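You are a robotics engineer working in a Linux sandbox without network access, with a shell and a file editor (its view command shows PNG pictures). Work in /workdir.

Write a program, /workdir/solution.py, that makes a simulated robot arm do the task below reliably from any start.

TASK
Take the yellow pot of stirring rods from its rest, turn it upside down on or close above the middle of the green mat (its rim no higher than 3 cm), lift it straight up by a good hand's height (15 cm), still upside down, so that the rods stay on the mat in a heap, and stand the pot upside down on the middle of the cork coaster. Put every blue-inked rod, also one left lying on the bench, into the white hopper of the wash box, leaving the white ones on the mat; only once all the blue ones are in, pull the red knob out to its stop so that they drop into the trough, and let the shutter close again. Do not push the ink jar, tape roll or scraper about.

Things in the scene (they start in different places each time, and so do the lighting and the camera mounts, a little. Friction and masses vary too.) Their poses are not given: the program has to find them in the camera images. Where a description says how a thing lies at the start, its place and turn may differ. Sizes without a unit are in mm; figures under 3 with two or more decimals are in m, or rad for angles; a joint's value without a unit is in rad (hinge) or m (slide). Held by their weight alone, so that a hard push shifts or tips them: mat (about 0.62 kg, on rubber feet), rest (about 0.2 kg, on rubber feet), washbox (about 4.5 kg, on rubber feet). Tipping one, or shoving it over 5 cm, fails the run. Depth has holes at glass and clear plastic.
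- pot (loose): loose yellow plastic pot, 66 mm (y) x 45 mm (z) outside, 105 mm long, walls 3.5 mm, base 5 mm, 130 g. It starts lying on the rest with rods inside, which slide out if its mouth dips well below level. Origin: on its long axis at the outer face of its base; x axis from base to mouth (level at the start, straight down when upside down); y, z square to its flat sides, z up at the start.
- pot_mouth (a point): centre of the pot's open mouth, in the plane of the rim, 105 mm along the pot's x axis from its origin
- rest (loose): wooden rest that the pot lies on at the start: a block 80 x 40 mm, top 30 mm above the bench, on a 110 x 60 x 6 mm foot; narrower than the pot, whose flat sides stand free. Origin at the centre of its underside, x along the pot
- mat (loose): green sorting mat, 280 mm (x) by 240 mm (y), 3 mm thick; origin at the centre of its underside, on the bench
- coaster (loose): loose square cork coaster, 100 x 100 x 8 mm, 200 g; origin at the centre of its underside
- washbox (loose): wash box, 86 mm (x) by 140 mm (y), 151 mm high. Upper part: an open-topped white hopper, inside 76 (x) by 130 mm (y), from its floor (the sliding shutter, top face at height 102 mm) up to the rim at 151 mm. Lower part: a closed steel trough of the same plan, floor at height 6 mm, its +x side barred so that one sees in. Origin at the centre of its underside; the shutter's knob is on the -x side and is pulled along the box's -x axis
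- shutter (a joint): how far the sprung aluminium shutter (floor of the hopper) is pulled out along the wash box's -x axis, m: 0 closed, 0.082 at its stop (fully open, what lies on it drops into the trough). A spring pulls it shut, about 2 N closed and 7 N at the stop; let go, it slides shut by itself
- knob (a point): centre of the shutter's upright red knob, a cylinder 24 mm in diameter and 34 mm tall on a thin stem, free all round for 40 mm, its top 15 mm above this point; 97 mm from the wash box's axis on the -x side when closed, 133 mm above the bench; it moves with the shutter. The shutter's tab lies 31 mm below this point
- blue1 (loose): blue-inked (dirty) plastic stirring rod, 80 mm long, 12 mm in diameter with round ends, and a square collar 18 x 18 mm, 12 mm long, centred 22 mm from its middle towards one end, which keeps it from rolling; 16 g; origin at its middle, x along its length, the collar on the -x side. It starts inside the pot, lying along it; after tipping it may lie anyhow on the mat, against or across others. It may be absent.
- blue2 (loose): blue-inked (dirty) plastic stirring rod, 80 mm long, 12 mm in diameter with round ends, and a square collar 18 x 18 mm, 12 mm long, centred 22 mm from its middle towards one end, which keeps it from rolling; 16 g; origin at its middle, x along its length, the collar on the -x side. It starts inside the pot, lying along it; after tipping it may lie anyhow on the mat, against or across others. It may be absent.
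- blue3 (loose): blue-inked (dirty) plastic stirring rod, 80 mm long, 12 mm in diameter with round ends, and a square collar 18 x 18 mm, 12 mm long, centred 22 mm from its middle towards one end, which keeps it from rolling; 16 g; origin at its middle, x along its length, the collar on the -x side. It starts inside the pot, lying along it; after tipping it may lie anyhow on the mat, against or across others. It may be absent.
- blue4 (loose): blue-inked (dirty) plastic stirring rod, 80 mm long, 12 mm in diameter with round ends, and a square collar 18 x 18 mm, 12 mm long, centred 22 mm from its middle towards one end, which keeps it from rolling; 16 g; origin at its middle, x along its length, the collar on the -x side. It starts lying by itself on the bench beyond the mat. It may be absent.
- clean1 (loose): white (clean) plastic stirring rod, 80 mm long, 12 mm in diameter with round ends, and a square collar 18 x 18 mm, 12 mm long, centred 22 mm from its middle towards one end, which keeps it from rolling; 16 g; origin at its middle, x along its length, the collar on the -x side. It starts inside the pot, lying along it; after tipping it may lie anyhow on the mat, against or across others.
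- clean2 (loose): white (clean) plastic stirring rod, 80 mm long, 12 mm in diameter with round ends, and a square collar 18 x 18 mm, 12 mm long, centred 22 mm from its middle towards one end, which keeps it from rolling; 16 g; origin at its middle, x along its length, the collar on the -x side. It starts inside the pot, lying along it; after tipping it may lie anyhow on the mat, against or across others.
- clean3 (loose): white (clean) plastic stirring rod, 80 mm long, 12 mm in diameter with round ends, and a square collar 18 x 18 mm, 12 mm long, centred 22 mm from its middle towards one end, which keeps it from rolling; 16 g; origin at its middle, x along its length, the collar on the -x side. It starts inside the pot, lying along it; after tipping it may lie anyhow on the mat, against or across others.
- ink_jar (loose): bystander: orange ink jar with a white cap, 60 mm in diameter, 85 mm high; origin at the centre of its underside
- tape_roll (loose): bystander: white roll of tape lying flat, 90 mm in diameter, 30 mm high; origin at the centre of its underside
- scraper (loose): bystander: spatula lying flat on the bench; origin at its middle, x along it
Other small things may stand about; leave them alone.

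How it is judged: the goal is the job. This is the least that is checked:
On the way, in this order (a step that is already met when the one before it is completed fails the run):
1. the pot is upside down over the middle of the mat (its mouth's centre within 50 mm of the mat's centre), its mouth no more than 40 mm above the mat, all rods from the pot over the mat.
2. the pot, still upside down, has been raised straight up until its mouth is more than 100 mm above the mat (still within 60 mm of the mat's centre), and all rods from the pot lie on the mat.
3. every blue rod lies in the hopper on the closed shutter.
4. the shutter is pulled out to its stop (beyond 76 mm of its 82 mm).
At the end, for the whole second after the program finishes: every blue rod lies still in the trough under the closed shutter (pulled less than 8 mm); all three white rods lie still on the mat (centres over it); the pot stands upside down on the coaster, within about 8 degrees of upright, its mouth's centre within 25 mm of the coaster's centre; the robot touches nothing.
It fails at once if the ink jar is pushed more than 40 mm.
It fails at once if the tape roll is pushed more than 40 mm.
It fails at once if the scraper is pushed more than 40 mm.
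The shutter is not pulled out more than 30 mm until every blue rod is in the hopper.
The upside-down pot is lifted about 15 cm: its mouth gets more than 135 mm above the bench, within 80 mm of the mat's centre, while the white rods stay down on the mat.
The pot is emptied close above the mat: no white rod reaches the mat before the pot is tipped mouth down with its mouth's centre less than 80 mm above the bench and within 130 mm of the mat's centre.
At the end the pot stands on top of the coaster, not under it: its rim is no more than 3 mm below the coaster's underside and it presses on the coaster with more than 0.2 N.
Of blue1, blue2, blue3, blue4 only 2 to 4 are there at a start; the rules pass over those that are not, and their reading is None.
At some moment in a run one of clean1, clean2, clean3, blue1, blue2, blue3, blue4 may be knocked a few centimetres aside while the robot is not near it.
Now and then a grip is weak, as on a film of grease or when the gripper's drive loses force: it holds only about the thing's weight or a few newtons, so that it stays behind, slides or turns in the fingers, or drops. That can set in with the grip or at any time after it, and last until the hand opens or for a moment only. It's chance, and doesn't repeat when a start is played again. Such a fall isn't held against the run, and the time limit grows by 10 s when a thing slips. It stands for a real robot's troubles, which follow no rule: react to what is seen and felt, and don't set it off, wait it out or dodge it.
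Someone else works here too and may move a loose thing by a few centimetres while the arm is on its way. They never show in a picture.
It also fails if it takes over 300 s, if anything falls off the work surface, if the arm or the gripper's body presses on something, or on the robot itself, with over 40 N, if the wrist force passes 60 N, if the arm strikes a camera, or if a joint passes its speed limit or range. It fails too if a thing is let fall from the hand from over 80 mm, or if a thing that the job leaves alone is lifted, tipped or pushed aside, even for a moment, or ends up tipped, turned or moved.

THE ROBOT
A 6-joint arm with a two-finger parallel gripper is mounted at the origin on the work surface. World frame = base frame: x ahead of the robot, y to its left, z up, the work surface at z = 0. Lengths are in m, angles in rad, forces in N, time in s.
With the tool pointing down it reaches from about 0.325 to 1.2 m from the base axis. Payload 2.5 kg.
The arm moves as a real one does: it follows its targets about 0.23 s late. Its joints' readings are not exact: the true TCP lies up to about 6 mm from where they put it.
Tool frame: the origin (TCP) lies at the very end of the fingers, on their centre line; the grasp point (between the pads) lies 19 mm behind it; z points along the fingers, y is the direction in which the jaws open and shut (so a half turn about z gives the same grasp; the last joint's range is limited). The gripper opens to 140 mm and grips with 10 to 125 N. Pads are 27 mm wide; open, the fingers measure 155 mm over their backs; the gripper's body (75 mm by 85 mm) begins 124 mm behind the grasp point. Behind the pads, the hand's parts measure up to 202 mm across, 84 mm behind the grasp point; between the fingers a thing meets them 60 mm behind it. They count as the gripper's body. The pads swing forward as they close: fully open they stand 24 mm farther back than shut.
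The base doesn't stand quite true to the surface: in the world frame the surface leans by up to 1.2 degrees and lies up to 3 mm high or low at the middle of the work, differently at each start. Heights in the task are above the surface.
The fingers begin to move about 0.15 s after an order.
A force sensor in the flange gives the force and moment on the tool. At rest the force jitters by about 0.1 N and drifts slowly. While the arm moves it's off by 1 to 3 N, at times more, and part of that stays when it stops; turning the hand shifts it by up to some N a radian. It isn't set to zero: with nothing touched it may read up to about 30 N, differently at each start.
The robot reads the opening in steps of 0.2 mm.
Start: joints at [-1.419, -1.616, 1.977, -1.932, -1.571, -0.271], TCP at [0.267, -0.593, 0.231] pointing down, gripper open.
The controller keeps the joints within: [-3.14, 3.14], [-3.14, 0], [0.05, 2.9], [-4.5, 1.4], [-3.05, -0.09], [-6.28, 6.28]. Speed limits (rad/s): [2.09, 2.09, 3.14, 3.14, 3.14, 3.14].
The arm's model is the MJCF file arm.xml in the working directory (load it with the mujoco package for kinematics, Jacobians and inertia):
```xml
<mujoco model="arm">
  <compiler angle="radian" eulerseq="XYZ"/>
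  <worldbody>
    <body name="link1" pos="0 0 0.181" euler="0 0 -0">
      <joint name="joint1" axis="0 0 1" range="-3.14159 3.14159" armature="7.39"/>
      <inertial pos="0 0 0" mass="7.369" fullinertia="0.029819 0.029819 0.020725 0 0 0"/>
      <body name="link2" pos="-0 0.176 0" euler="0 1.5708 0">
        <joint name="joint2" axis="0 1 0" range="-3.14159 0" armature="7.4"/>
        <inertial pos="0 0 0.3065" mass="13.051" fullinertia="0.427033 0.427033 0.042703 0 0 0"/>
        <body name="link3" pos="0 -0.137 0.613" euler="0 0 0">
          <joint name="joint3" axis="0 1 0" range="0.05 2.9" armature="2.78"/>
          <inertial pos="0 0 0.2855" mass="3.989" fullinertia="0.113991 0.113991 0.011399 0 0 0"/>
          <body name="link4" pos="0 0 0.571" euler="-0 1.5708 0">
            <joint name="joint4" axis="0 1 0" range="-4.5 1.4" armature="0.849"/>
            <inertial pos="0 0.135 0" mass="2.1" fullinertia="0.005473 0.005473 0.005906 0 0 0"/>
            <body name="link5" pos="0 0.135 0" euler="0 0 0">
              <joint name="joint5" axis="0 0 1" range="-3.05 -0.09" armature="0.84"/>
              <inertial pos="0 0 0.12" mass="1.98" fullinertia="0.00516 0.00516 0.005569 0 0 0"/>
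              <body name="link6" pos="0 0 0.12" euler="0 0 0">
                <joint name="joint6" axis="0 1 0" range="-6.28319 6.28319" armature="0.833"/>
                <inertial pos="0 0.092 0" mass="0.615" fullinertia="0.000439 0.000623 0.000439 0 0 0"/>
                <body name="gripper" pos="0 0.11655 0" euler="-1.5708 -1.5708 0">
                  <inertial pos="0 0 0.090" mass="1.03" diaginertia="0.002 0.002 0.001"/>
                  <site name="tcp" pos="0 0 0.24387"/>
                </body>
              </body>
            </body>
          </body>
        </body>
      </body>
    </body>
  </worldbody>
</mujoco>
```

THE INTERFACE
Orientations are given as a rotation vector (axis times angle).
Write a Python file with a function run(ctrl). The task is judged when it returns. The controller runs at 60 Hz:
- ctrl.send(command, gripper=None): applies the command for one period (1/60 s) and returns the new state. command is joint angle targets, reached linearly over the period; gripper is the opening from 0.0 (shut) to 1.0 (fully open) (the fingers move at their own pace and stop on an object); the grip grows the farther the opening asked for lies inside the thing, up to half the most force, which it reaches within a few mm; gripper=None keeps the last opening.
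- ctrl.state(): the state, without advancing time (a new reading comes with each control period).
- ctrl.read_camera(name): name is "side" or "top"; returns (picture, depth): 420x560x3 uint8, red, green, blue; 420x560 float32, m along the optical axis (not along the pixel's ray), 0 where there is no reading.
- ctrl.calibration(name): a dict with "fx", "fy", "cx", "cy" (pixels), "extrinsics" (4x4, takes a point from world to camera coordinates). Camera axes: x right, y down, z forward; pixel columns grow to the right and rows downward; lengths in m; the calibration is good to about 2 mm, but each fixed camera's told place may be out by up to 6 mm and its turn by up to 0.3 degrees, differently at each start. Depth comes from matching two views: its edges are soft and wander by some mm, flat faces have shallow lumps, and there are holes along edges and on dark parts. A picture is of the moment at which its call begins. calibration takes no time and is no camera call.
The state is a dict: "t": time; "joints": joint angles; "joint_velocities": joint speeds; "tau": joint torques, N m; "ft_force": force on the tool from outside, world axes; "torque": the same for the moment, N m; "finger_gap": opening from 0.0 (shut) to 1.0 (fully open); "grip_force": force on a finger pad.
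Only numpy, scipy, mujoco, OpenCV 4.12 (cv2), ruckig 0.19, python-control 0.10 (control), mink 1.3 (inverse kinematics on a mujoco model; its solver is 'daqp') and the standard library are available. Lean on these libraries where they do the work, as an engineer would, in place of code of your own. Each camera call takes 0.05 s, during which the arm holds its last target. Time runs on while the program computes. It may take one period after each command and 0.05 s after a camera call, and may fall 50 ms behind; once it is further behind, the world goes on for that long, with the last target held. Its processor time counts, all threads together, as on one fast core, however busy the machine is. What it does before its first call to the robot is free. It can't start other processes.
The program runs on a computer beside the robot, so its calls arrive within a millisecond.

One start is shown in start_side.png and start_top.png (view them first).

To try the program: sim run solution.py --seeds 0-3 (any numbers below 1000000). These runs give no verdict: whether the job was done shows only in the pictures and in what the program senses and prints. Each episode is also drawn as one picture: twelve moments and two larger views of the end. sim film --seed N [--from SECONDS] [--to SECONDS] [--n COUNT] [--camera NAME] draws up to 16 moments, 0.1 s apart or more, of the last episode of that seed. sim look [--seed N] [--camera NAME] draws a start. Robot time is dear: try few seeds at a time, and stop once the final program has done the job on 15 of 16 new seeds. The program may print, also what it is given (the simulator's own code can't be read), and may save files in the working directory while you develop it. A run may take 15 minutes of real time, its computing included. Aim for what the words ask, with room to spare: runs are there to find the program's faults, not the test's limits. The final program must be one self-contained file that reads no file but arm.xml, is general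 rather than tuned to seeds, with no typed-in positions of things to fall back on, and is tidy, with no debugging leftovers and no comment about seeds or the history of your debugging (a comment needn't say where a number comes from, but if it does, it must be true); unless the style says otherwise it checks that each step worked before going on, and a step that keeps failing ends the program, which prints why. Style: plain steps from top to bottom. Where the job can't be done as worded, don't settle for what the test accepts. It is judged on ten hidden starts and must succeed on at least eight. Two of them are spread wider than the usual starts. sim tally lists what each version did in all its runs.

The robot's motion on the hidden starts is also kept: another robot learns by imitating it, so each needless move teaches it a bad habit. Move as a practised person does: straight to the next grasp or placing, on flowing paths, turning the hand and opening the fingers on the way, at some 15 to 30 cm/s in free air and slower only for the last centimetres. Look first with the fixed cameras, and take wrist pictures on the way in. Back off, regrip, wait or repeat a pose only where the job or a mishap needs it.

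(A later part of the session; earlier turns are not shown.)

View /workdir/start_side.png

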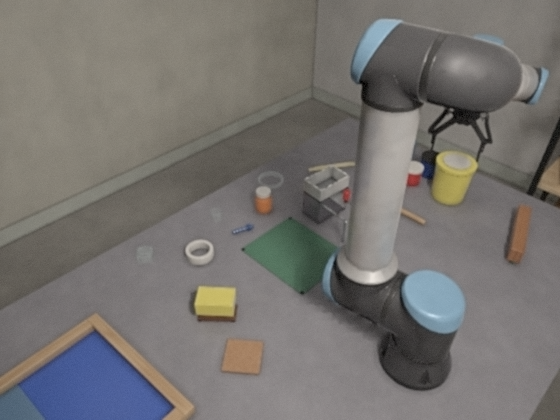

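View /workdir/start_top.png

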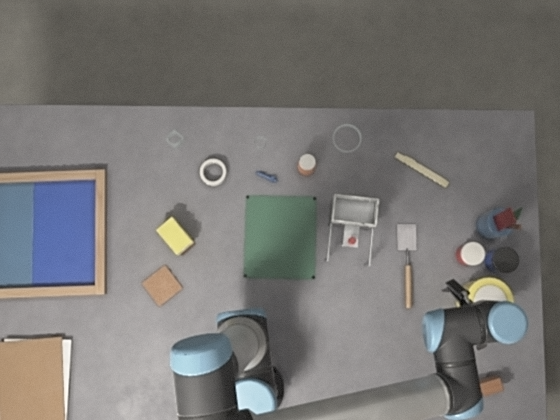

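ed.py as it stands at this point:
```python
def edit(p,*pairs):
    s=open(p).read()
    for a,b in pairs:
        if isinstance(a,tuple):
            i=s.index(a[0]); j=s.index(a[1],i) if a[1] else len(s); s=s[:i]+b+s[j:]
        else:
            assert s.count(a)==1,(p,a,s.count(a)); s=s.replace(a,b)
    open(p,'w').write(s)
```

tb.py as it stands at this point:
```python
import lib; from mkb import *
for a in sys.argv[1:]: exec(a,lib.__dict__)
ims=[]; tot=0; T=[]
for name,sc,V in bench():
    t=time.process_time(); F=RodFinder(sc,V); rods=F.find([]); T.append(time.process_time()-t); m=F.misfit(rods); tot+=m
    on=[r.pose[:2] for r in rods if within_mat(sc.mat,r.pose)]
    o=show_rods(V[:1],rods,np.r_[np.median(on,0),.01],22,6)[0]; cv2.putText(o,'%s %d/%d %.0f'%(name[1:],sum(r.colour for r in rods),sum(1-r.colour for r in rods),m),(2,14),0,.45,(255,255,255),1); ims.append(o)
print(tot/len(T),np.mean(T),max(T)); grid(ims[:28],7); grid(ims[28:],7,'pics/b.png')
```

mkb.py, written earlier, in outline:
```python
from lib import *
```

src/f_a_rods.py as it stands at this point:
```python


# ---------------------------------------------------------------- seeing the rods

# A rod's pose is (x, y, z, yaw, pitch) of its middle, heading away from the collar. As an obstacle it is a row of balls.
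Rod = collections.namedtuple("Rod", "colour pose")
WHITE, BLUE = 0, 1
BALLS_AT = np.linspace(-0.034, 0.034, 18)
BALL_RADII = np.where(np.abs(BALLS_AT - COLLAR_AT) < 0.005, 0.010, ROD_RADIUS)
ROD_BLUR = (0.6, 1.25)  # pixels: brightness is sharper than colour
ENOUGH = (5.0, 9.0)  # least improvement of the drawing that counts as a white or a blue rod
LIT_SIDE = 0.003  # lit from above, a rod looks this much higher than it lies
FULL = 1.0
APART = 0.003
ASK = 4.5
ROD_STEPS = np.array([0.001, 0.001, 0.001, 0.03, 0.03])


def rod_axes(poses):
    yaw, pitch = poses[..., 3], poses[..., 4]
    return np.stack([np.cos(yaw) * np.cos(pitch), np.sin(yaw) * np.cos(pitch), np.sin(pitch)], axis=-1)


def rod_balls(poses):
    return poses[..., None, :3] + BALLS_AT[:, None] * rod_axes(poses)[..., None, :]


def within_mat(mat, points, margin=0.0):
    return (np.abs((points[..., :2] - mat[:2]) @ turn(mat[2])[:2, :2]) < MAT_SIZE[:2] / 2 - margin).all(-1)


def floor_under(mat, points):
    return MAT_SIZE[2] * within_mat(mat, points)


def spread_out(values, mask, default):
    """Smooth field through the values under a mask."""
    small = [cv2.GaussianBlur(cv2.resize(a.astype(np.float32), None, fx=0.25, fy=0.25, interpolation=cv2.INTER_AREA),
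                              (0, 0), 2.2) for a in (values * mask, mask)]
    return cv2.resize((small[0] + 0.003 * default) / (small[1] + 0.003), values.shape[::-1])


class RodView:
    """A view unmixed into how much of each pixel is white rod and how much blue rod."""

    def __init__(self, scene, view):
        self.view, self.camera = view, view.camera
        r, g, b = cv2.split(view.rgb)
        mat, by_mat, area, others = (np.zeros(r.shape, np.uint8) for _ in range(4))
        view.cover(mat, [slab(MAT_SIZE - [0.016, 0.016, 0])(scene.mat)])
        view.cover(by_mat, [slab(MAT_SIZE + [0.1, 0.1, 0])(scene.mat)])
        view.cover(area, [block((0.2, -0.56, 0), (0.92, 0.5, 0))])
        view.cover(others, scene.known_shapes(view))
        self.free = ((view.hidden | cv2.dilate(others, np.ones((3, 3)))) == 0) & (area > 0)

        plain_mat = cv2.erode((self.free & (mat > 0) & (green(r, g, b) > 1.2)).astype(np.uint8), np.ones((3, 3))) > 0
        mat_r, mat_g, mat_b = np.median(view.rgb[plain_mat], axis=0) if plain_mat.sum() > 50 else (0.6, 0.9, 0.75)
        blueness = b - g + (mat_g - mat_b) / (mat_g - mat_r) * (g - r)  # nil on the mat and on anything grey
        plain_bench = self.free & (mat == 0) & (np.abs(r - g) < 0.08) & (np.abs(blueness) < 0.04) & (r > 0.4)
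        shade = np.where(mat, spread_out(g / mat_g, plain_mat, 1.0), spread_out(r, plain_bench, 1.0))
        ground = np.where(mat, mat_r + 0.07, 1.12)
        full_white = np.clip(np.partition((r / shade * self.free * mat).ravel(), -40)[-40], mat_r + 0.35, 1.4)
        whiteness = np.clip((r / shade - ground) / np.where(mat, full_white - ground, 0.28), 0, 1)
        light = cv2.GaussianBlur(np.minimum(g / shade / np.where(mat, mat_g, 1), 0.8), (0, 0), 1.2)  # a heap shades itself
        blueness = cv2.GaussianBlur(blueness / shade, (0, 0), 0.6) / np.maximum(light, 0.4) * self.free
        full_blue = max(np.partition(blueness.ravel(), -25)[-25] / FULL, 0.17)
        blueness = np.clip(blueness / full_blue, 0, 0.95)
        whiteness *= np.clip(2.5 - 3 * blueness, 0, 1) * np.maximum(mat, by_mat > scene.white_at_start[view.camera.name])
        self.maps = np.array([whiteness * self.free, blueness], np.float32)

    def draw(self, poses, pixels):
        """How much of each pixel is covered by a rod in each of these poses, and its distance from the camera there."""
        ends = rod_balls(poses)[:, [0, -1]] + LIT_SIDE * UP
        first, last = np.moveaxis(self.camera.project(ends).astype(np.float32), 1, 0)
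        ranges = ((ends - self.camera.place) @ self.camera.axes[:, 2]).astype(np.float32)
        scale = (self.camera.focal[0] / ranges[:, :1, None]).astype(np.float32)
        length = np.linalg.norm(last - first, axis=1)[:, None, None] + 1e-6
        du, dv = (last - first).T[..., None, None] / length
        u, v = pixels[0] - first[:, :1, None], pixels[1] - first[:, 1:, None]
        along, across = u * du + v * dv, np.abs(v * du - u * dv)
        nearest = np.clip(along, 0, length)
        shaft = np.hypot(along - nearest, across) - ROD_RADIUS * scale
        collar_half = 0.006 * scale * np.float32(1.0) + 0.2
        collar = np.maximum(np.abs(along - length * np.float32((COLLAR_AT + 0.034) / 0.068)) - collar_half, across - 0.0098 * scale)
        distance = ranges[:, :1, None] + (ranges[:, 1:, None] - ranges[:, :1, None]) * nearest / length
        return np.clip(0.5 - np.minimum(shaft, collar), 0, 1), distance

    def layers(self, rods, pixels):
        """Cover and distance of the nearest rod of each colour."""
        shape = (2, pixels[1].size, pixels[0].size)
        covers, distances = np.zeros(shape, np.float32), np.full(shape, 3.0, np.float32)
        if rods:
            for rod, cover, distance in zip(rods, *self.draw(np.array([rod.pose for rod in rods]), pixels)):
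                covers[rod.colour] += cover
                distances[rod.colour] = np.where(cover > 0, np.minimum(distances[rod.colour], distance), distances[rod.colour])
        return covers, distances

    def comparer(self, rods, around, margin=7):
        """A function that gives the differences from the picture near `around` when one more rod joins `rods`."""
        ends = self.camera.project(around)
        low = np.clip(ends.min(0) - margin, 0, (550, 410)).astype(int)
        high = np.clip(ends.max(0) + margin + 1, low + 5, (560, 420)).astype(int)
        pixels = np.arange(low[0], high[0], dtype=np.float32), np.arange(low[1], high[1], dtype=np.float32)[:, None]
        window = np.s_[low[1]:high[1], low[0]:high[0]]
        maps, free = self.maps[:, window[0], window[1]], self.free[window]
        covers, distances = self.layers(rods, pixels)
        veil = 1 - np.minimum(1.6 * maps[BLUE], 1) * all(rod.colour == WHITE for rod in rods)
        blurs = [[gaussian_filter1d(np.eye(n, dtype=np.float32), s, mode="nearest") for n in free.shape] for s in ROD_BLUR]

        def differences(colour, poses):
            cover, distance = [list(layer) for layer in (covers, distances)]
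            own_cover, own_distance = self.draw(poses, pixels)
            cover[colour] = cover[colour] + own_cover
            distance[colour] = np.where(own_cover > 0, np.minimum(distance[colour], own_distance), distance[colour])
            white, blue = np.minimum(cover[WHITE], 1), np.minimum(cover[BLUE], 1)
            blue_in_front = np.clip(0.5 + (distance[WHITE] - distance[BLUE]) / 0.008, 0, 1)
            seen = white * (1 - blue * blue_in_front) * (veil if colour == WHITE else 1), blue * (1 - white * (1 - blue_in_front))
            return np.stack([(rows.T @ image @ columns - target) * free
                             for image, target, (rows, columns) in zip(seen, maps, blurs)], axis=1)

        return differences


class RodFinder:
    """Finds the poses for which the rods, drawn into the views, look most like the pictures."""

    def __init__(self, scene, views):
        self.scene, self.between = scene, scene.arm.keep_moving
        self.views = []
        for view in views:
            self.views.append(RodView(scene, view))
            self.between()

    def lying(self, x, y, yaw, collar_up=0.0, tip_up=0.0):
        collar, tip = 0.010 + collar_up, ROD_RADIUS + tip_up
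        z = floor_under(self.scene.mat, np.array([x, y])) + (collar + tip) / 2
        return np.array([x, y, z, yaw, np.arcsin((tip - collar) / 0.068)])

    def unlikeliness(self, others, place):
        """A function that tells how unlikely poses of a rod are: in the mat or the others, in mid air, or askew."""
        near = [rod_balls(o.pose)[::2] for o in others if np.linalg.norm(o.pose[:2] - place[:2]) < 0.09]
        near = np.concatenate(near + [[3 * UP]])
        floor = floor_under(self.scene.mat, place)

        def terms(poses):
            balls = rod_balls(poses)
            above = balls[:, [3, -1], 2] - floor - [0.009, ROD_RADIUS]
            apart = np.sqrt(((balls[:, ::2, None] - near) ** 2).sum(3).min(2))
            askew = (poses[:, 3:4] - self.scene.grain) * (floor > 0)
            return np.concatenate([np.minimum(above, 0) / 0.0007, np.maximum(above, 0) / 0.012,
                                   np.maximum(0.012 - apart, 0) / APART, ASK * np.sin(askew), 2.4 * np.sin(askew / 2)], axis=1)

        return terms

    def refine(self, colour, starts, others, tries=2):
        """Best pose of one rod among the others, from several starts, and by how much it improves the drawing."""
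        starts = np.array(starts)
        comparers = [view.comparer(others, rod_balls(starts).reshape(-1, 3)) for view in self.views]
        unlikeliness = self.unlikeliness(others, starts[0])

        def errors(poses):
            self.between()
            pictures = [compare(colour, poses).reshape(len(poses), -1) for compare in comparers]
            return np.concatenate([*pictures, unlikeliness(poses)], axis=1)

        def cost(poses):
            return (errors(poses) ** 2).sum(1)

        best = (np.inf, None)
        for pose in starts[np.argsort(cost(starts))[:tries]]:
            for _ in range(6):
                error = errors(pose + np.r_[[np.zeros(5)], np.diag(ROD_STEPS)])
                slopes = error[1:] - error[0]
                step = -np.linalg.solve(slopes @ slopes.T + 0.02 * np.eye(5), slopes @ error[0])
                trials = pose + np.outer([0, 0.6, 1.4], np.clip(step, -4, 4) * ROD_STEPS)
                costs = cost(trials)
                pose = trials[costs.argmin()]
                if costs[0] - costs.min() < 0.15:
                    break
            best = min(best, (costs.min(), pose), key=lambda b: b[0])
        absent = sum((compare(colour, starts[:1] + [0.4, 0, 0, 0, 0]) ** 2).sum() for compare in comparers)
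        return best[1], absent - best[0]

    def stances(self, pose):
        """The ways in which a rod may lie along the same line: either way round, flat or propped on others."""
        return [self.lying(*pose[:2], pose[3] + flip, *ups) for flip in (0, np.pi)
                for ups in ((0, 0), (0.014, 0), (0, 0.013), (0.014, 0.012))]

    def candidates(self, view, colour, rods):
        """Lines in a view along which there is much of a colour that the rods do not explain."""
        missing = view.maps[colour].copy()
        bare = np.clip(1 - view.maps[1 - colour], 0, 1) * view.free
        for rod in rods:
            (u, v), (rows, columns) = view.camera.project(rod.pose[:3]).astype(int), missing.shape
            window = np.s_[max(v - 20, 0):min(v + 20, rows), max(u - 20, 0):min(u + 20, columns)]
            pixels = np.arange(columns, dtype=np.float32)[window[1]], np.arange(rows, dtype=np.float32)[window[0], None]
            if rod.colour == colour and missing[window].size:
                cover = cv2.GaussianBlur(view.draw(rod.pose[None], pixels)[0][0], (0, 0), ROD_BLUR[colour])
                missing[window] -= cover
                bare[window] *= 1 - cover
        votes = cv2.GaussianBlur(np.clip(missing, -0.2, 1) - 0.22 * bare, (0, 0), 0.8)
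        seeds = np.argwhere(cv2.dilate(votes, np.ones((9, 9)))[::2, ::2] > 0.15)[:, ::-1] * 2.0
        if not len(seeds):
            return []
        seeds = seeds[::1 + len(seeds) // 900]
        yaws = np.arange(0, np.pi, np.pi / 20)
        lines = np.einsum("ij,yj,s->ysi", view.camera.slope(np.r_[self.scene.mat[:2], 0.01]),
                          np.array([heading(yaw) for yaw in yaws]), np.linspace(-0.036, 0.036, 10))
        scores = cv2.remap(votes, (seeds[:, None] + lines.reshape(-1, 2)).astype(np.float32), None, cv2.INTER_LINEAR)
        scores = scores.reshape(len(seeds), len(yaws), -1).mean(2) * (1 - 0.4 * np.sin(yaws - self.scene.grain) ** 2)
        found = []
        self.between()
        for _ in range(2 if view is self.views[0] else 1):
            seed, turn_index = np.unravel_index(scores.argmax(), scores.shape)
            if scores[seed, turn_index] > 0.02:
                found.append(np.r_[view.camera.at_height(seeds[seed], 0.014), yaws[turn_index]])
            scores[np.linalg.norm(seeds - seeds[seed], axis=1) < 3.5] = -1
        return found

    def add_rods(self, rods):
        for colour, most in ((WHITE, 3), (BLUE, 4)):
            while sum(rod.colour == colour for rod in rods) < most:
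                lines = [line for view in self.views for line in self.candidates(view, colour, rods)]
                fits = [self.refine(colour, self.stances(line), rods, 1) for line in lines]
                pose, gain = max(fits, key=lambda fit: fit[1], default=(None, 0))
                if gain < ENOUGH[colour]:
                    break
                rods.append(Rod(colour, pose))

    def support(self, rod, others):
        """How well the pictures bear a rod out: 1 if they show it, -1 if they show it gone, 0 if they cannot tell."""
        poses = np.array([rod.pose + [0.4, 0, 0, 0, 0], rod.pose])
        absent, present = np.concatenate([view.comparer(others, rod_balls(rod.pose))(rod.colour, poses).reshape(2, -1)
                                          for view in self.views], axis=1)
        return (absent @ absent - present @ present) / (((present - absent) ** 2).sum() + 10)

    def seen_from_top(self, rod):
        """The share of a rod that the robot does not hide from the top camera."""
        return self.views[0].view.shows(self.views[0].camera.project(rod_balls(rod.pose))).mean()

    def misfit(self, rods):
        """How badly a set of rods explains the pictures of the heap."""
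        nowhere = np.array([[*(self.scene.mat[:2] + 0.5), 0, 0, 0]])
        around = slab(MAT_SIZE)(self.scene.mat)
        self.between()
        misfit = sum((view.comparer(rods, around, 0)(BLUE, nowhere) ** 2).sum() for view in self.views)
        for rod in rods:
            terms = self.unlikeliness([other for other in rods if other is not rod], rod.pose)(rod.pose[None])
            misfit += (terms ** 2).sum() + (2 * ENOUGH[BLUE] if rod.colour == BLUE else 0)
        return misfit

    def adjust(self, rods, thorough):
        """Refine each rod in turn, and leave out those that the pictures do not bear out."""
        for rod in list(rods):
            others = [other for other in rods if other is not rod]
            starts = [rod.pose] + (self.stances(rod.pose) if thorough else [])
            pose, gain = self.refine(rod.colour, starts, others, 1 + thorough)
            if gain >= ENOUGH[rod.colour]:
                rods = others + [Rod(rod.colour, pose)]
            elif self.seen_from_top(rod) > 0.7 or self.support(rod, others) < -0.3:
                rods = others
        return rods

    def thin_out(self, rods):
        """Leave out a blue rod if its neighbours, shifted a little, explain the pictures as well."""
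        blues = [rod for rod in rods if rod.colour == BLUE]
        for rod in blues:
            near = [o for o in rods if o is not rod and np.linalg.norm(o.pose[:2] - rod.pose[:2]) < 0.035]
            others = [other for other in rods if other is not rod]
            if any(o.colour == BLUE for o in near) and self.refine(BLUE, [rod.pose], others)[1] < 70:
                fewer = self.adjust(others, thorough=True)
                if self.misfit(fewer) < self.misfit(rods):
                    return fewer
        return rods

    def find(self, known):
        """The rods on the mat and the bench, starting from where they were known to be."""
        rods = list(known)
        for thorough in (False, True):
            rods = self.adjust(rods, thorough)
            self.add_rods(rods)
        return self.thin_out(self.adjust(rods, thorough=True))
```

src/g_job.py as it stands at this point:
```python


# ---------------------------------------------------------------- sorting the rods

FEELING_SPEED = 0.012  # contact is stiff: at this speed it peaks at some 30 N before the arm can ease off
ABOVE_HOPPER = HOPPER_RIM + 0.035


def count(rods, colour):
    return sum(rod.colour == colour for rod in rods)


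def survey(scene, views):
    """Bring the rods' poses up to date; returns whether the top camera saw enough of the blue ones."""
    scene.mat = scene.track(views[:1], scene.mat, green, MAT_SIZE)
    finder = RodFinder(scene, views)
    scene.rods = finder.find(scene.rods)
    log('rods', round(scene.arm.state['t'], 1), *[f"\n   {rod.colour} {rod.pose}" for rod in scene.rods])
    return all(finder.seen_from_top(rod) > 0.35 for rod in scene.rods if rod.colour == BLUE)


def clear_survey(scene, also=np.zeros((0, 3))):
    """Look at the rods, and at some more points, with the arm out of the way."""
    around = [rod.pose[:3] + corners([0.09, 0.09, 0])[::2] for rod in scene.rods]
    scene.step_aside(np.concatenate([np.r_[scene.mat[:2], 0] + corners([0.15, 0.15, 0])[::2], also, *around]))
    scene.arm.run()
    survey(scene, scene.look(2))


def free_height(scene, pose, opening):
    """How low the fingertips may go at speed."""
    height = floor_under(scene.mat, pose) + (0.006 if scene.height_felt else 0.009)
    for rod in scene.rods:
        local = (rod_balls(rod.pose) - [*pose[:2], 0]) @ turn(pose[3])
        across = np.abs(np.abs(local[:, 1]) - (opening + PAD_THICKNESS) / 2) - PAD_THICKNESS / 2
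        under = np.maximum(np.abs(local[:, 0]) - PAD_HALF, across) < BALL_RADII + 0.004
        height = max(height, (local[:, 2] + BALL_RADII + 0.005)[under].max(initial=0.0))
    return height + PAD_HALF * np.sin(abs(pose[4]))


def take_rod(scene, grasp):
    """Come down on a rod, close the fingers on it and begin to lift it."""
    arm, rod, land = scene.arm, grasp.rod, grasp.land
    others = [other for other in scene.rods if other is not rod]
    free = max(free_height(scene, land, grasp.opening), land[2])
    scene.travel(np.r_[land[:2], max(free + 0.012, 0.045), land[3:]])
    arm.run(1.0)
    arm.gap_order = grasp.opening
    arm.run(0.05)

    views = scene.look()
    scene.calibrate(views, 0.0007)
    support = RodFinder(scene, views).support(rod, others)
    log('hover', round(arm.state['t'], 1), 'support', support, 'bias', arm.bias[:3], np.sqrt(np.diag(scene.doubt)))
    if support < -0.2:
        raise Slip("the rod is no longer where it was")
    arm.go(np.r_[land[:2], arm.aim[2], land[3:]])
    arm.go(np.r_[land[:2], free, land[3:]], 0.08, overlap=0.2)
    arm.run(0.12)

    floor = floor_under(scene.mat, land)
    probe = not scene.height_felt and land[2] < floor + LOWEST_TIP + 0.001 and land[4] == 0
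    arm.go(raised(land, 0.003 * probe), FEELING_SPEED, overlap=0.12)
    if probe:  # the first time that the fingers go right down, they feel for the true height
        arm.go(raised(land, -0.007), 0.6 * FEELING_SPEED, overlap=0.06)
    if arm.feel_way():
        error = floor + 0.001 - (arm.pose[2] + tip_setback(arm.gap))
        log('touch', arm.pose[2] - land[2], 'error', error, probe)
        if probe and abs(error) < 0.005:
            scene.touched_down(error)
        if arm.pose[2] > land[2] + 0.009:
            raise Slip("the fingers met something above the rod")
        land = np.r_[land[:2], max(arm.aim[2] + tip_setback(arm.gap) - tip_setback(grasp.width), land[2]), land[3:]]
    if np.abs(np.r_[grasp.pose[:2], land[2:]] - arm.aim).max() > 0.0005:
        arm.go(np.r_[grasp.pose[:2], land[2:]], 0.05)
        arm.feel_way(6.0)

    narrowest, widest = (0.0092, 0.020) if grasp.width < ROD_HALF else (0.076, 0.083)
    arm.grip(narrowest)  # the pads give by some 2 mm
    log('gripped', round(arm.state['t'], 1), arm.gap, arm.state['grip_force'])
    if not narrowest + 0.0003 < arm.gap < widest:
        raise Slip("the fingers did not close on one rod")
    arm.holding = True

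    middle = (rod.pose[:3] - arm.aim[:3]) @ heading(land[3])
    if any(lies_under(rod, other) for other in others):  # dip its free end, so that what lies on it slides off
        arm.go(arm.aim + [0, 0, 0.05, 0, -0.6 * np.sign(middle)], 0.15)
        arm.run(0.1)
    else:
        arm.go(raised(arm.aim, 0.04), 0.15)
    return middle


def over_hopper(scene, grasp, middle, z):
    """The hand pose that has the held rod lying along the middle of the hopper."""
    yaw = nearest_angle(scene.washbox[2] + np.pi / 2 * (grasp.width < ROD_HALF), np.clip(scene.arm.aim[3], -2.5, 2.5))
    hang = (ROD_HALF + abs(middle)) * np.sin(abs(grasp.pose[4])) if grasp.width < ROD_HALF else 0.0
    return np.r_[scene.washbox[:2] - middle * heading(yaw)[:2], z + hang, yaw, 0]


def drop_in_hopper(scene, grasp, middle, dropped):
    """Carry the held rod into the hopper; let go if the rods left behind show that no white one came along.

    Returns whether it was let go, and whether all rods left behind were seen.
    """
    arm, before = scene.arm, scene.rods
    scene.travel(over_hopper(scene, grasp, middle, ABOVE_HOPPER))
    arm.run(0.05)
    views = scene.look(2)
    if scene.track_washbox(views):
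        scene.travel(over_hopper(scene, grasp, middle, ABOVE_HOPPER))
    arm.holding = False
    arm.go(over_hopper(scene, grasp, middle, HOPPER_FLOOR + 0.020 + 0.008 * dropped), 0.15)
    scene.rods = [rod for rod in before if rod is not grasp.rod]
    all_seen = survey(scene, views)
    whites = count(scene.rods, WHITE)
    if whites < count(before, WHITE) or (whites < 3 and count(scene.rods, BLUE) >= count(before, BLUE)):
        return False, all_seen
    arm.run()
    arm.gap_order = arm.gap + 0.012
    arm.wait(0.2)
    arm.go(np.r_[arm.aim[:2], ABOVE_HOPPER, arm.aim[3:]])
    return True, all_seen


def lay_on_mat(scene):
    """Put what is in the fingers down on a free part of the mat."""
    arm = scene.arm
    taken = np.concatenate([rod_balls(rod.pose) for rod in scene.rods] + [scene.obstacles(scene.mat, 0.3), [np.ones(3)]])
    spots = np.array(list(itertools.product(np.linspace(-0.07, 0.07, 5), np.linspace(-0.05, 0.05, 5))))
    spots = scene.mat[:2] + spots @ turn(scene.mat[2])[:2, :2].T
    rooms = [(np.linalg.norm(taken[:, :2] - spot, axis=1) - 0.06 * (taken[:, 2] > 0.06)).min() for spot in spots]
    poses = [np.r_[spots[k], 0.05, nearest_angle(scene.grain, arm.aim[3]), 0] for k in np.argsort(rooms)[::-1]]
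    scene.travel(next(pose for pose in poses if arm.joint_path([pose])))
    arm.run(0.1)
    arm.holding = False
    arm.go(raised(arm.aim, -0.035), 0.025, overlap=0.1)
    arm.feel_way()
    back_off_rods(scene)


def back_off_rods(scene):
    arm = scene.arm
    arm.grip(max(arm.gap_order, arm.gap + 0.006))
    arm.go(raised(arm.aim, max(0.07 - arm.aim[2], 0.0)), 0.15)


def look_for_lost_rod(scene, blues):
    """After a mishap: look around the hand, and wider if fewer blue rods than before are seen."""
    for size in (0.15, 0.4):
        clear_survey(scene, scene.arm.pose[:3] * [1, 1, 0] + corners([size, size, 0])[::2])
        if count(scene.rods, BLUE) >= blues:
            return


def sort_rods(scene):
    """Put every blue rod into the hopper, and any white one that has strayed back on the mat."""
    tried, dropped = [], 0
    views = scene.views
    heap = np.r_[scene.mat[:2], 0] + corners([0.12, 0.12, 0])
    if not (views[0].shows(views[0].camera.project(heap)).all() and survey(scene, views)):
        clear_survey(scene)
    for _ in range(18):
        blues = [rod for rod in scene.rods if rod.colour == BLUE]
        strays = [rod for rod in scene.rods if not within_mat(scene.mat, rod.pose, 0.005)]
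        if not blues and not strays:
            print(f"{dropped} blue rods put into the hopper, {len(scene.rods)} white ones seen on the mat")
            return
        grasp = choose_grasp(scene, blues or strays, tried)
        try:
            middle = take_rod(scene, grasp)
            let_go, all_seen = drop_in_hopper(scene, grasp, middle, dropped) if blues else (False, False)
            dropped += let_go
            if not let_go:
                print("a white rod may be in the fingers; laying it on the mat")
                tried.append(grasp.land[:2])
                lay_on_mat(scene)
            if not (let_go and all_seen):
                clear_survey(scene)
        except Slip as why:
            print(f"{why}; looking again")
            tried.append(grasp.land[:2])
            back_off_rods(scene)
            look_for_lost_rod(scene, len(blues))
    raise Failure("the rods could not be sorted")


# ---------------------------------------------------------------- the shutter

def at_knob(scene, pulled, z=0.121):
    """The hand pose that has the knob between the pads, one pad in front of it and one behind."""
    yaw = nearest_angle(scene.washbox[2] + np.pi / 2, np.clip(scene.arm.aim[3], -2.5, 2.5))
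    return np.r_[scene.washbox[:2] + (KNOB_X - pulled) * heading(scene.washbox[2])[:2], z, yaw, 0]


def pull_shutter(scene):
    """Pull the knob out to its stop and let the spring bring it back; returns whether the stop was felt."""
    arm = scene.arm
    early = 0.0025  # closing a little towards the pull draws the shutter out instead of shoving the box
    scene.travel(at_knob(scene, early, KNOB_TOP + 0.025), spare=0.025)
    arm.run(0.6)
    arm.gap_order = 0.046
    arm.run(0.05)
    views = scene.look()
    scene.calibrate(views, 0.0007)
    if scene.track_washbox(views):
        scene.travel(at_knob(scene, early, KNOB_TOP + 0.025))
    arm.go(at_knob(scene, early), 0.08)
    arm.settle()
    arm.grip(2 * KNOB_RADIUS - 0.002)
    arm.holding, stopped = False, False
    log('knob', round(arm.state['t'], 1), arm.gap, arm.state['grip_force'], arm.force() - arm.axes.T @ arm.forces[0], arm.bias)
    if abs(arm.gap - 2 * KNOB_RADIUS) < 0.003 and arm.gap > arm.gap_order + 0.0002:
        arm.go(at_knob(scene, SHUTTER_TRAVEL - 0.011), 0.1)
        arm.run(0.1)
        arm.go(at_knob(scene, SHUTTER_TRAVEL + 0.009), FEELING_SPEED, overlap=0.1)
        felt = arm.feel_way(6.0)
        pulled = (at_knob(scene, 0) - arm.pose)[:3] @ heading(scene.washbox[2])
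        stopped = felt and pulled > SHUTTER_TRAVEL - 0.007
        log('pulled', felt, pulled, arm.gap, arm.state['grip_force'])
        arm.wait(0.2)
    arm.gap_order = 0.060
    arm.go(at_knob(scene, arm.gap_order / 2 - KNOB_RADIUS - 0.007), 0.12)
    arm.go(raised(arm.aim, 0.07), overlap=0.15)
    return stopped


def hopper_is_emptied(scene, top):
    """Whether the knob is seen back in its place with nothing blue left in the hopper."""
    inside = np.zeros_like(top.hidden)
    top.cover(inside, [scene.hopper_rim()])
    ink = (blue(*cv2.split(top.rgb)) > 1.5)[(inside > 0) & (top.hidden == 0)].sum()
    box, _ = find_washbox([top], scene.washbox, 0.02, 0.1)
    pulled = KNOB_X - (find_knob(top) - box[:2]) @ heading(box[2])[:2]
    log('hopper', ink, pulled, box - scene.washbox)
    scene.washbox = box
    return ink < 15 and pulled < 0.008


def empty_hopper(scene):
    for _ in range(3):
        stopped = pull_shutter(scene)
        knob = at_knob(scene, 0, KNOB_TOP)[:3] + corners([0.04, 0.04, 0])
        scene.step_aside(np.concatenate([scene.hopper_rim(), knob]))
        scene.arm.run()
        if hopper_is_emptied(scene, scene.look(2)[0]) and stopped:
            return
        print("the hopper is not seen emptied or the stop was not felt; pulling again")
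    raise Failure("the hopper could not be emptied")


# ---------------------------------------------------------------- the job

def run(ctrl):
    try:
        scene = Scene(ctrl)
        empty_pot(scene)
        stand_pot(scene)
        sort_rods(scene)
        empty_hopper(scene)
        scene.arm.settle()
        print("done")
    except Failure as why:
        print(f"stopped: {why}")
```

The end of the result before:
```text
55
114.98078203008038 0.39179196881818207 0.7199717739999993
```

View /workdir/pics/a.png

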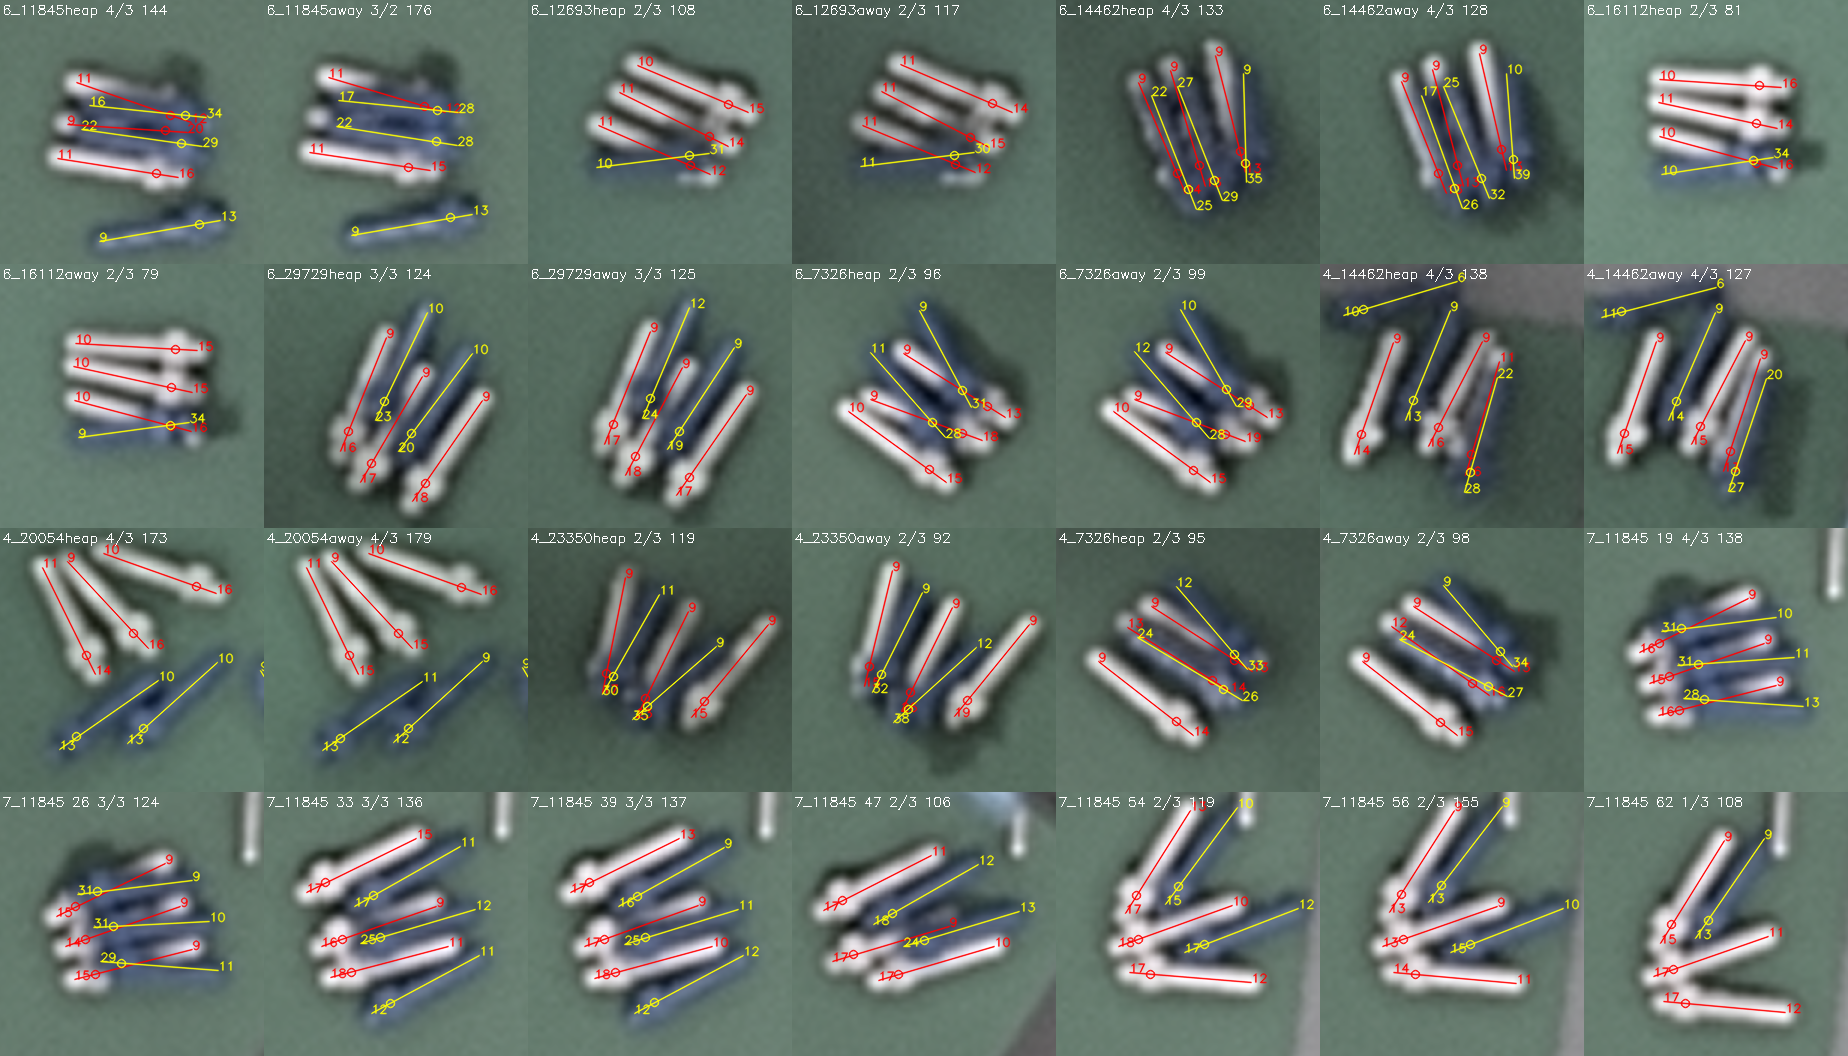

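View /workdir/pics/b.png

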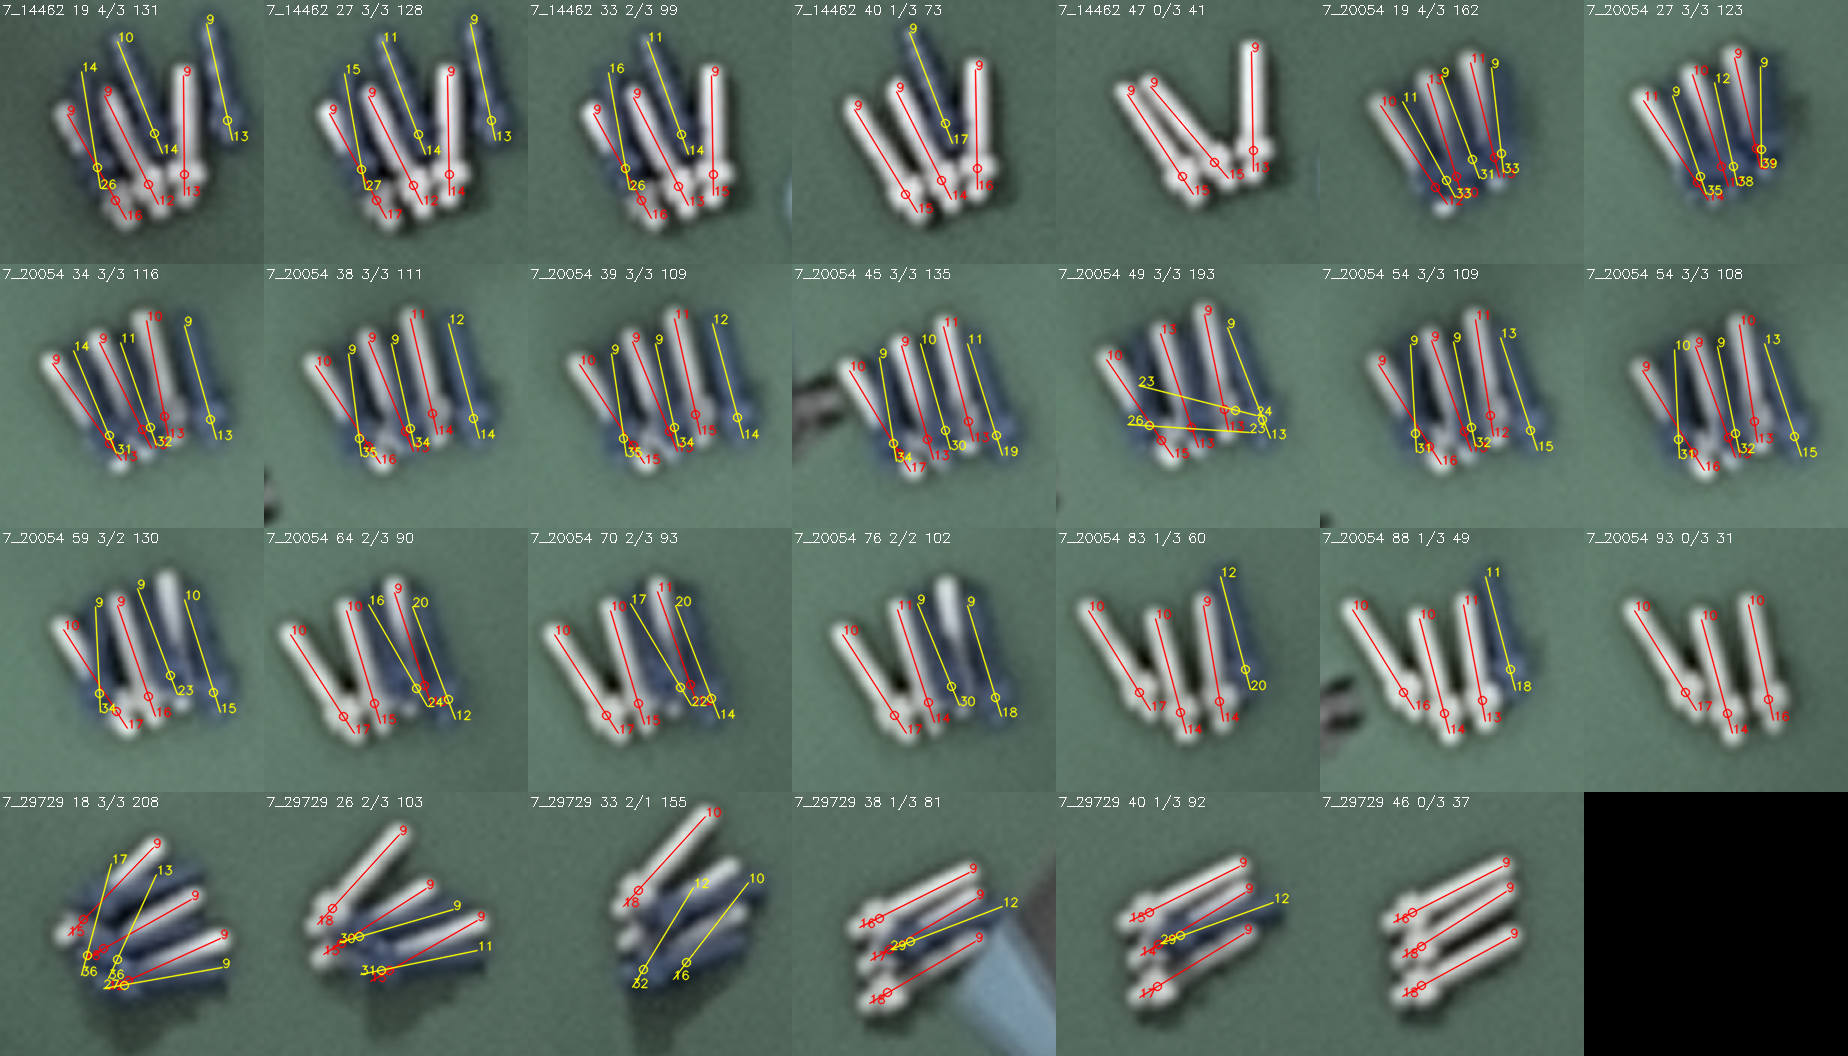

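```bash
cd /workdir; python - <<'E'
from ed import edit
edit('src/f_a_rods.py',
("        self.views = []\n","        self.grain, self.order = scene.grain, ORDER[1]\n        self.views = []\n"),
("FULL = 1.0\nAPART = 0.003\nASK = 4.5\n","ORDER = (14.0, 4.0)  # how firmly rods on the mat are taken to lie side by side, at first and in the end\n"),
(" / FULL,",","),("/ APART, ASK *","/ 0.003, self.order *"),
("(poses[:, 3:4] - self.scene.grain)","(poses[:, 3:4] - self.grain)"),
("        scores = scores.reshape(len(seeds), len(yaws), -1).mean(2) * (1 - 0.4 * np.sin(yaws - self.scene.grain) ** 2)\n",
 "        on_mat = within_mat(self.scene.mat, view.camera.at_height(seeds, 0.01))\n"
 "        askew = np.outer(on_mat, self.order * np.sin(yaws - self.grain))\n"
 "        scores = scores.reshape(len(seeds), len(yaws), -1).mean(2) / (1 + 0.03 * askew ** 2)\n"),
(("    def add_rods(self","    def misfit("),'''    def add_rods(self, rods, colours=(WHITE, BLUE)):
        rods = list(rods)
        for colour in colours:
            while count(rods, colour) < MOST[colour]:
                lines = [line for view in self.views for line in self.candidates(view, colour, rods)]
                fits = [self.refine(colour, self.stances(line), rods, 1) for line in lines]
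                pose, gain = max(fits, key=lambda fit: fit[1], default=(None, 0))
                if gain < ENOUGH[colour]:
                    break
                rods.append(Rod(colour, pose))
        return rods

'''),
("ROD_STEPS =","MOST = (3, 4)\nROD_STEPS ="),
("def rod_axes(",'''def count(rods, colour):
    return sum(rod.colour == colour for rod in rods)


def rod_axes('''),
(('    def find(self, known)',None),'''    def find(self, known):
        """The rods on the mat and the bench: found afresh, or followed from where they were if that fits better."""
        followed = self.adjust(self.add_rods(self.adjust(known, thorough=False)), thorough=True) if known else []
        rods = self.add_rods([rod for rod in followed if rod.colour == WHITE or self.seen_from_top(rod) < 0.7], [WHITE])
        doubled = sum(np.exp(2j * rod.pose[3]) for rod in rods if rod.colour == WHITE) + 0.5 * np.exp(2j * self.grain)
        self.grain = nearest_angle(np.angle(doubled) / 2, self.grain)
        self.order = ORDER[0]
        rods = self.adjust(self.add_rods(rods, [BLUE]), thorough=False)
        self.order = ORDER[1]
        rods = self.adjust(self.add_rods(self.adjust(rods, thorough=True)), thorough=True)
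        return self.thin_out(min(followed, rods, key=self.misfit) if followed else rods)
'''),
("        around = slab(MAT_SIZE)(self.scene.mat)\n","        around = slab(MAT_SIZE + [0.02, 0.02, 0])(self.scene.mat)\n"),
("        for rod in rods:\n            terms","        for rod in (rod for rod in rods if within_mat(self.scene.mat, rod.pose)):\n            terms"),
)
edit('src/g_job.py',('''def count(rods, colour):
    return sum(rod.colour == colour for rod in rods)


''',''))
E
export OMP_NUM_THREADS=1 OPENBLAS_NUM_THREADS=1; python tb.py; cat > t17.py <<'E'
from mkb import *
for name,sc,V in bench():
    if name=='x6_11845heap':
        F=RodFinder(sc,V); p=np.array([.6134,-.0788,.008,1.75,-.05]); print(F.refine(1,F.stances(p),[]))
        ims=[]
        for v,rv in zip(V,F.views):
            ims.append(crop(v,p[:3],30,6)); v.rgb=np.dstack([rv.maps[0],rv.free*.3,rv.maps[1]]).astype(np.float32)*2; ims.append(crop(v,p[:3],30,6))
        print(F.find([])); grid(ims,4,'pics/c.png')
E
python t17.py
```

View /workdir/pics/b.png

View /workdir/pics/c.png

```text
55
55
(array([ 0.6134, -0.0788,  0.008 ,  1.75  , -0.0589]), np.float64(73.35932185838237))
Traceback (most recent call last):
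  File "/workdir/tb.py", line 5, in <module>
    t=time.process_time(); F=RodFinder(sc,V); rods=F.find([]); T.append(time.process_time()-t); m=F.misfit(rods); tot+=m
                                                   ~~~~~~^^^^
  File "<string>", line 1517, in find
  File "<string>", line 1494, in adjust
AttributeError: 'RodFinder' object has no attribute 'seen_from_top'
Traceback (most recent call last):
  File "/workdir/t17.py", line 8, in <module>
    print(F.find([])); grid(ims,4,'pics/c.png')
          ~~~~~~^^^^
  File "<string>", line 1517, in find
  File "<string>", line 1494, in adjust
AttributeError: 'RodFinder' object has no attribute 'seen_from_top'
```

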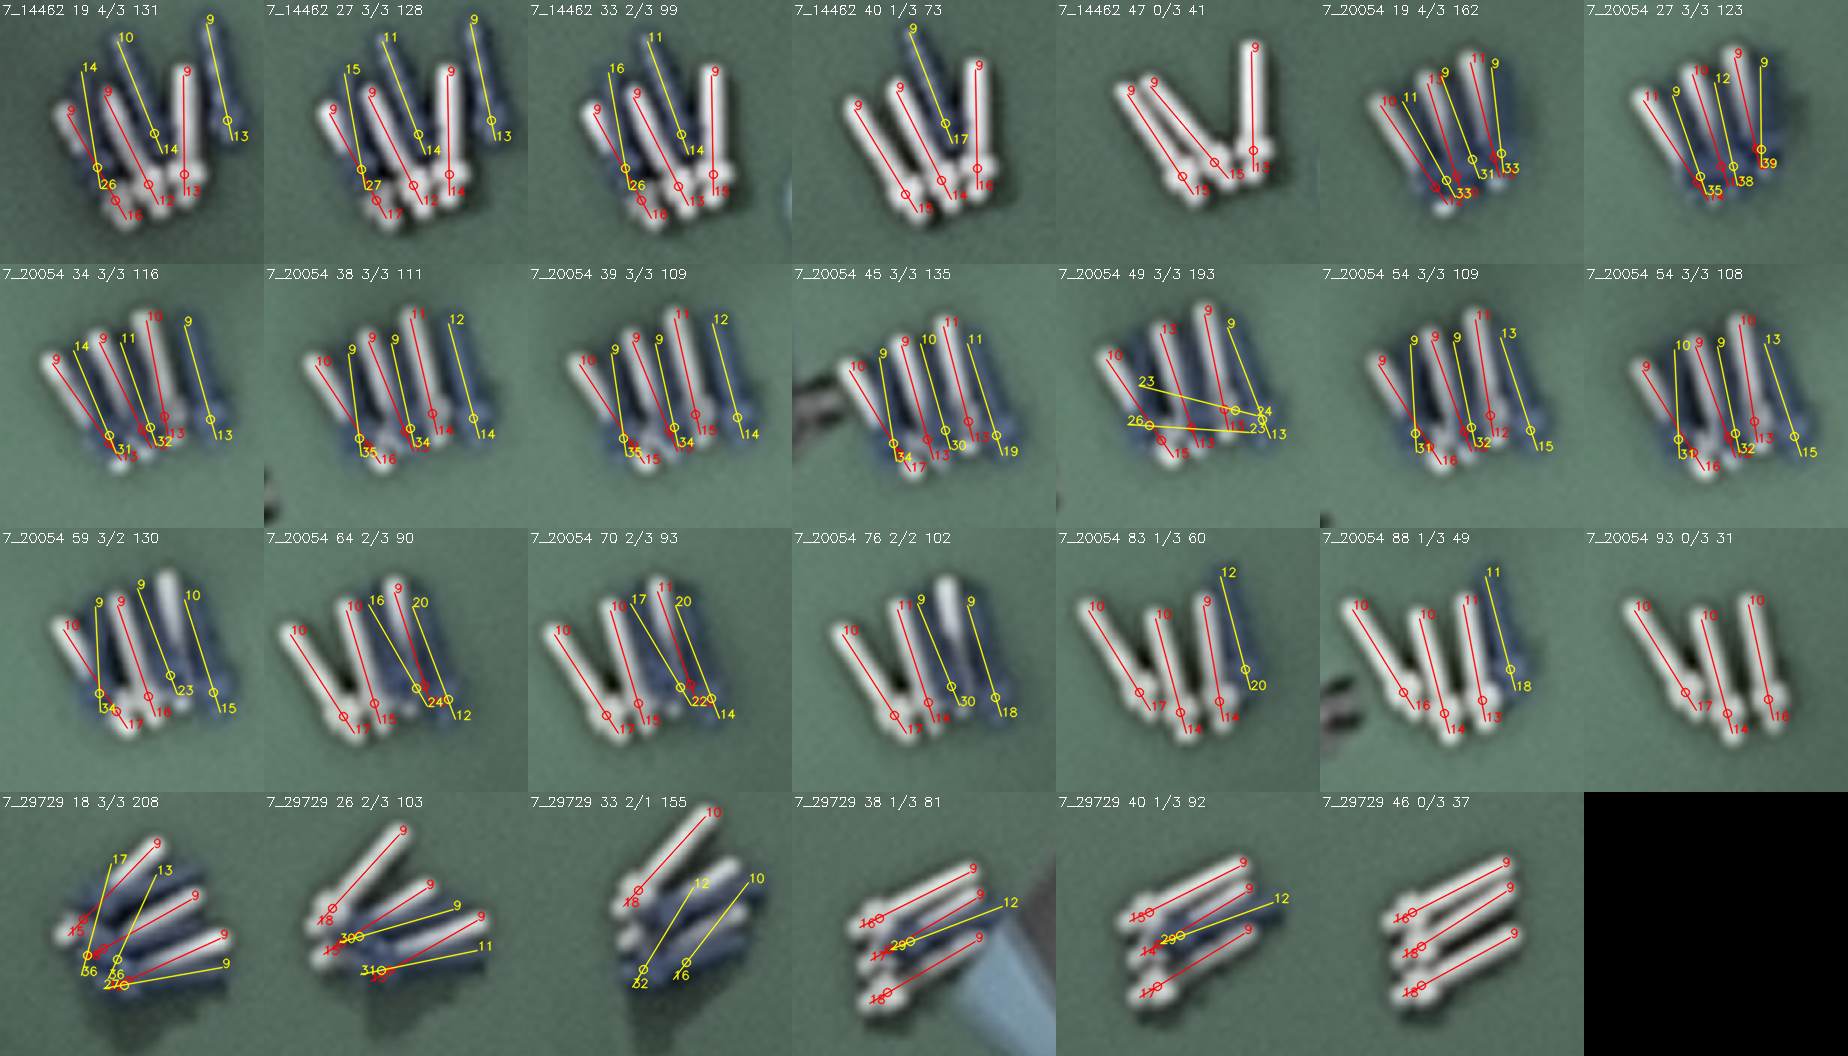

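```text
The path /workdir/pics/c.png does not exist. Please provide a valid path.
```

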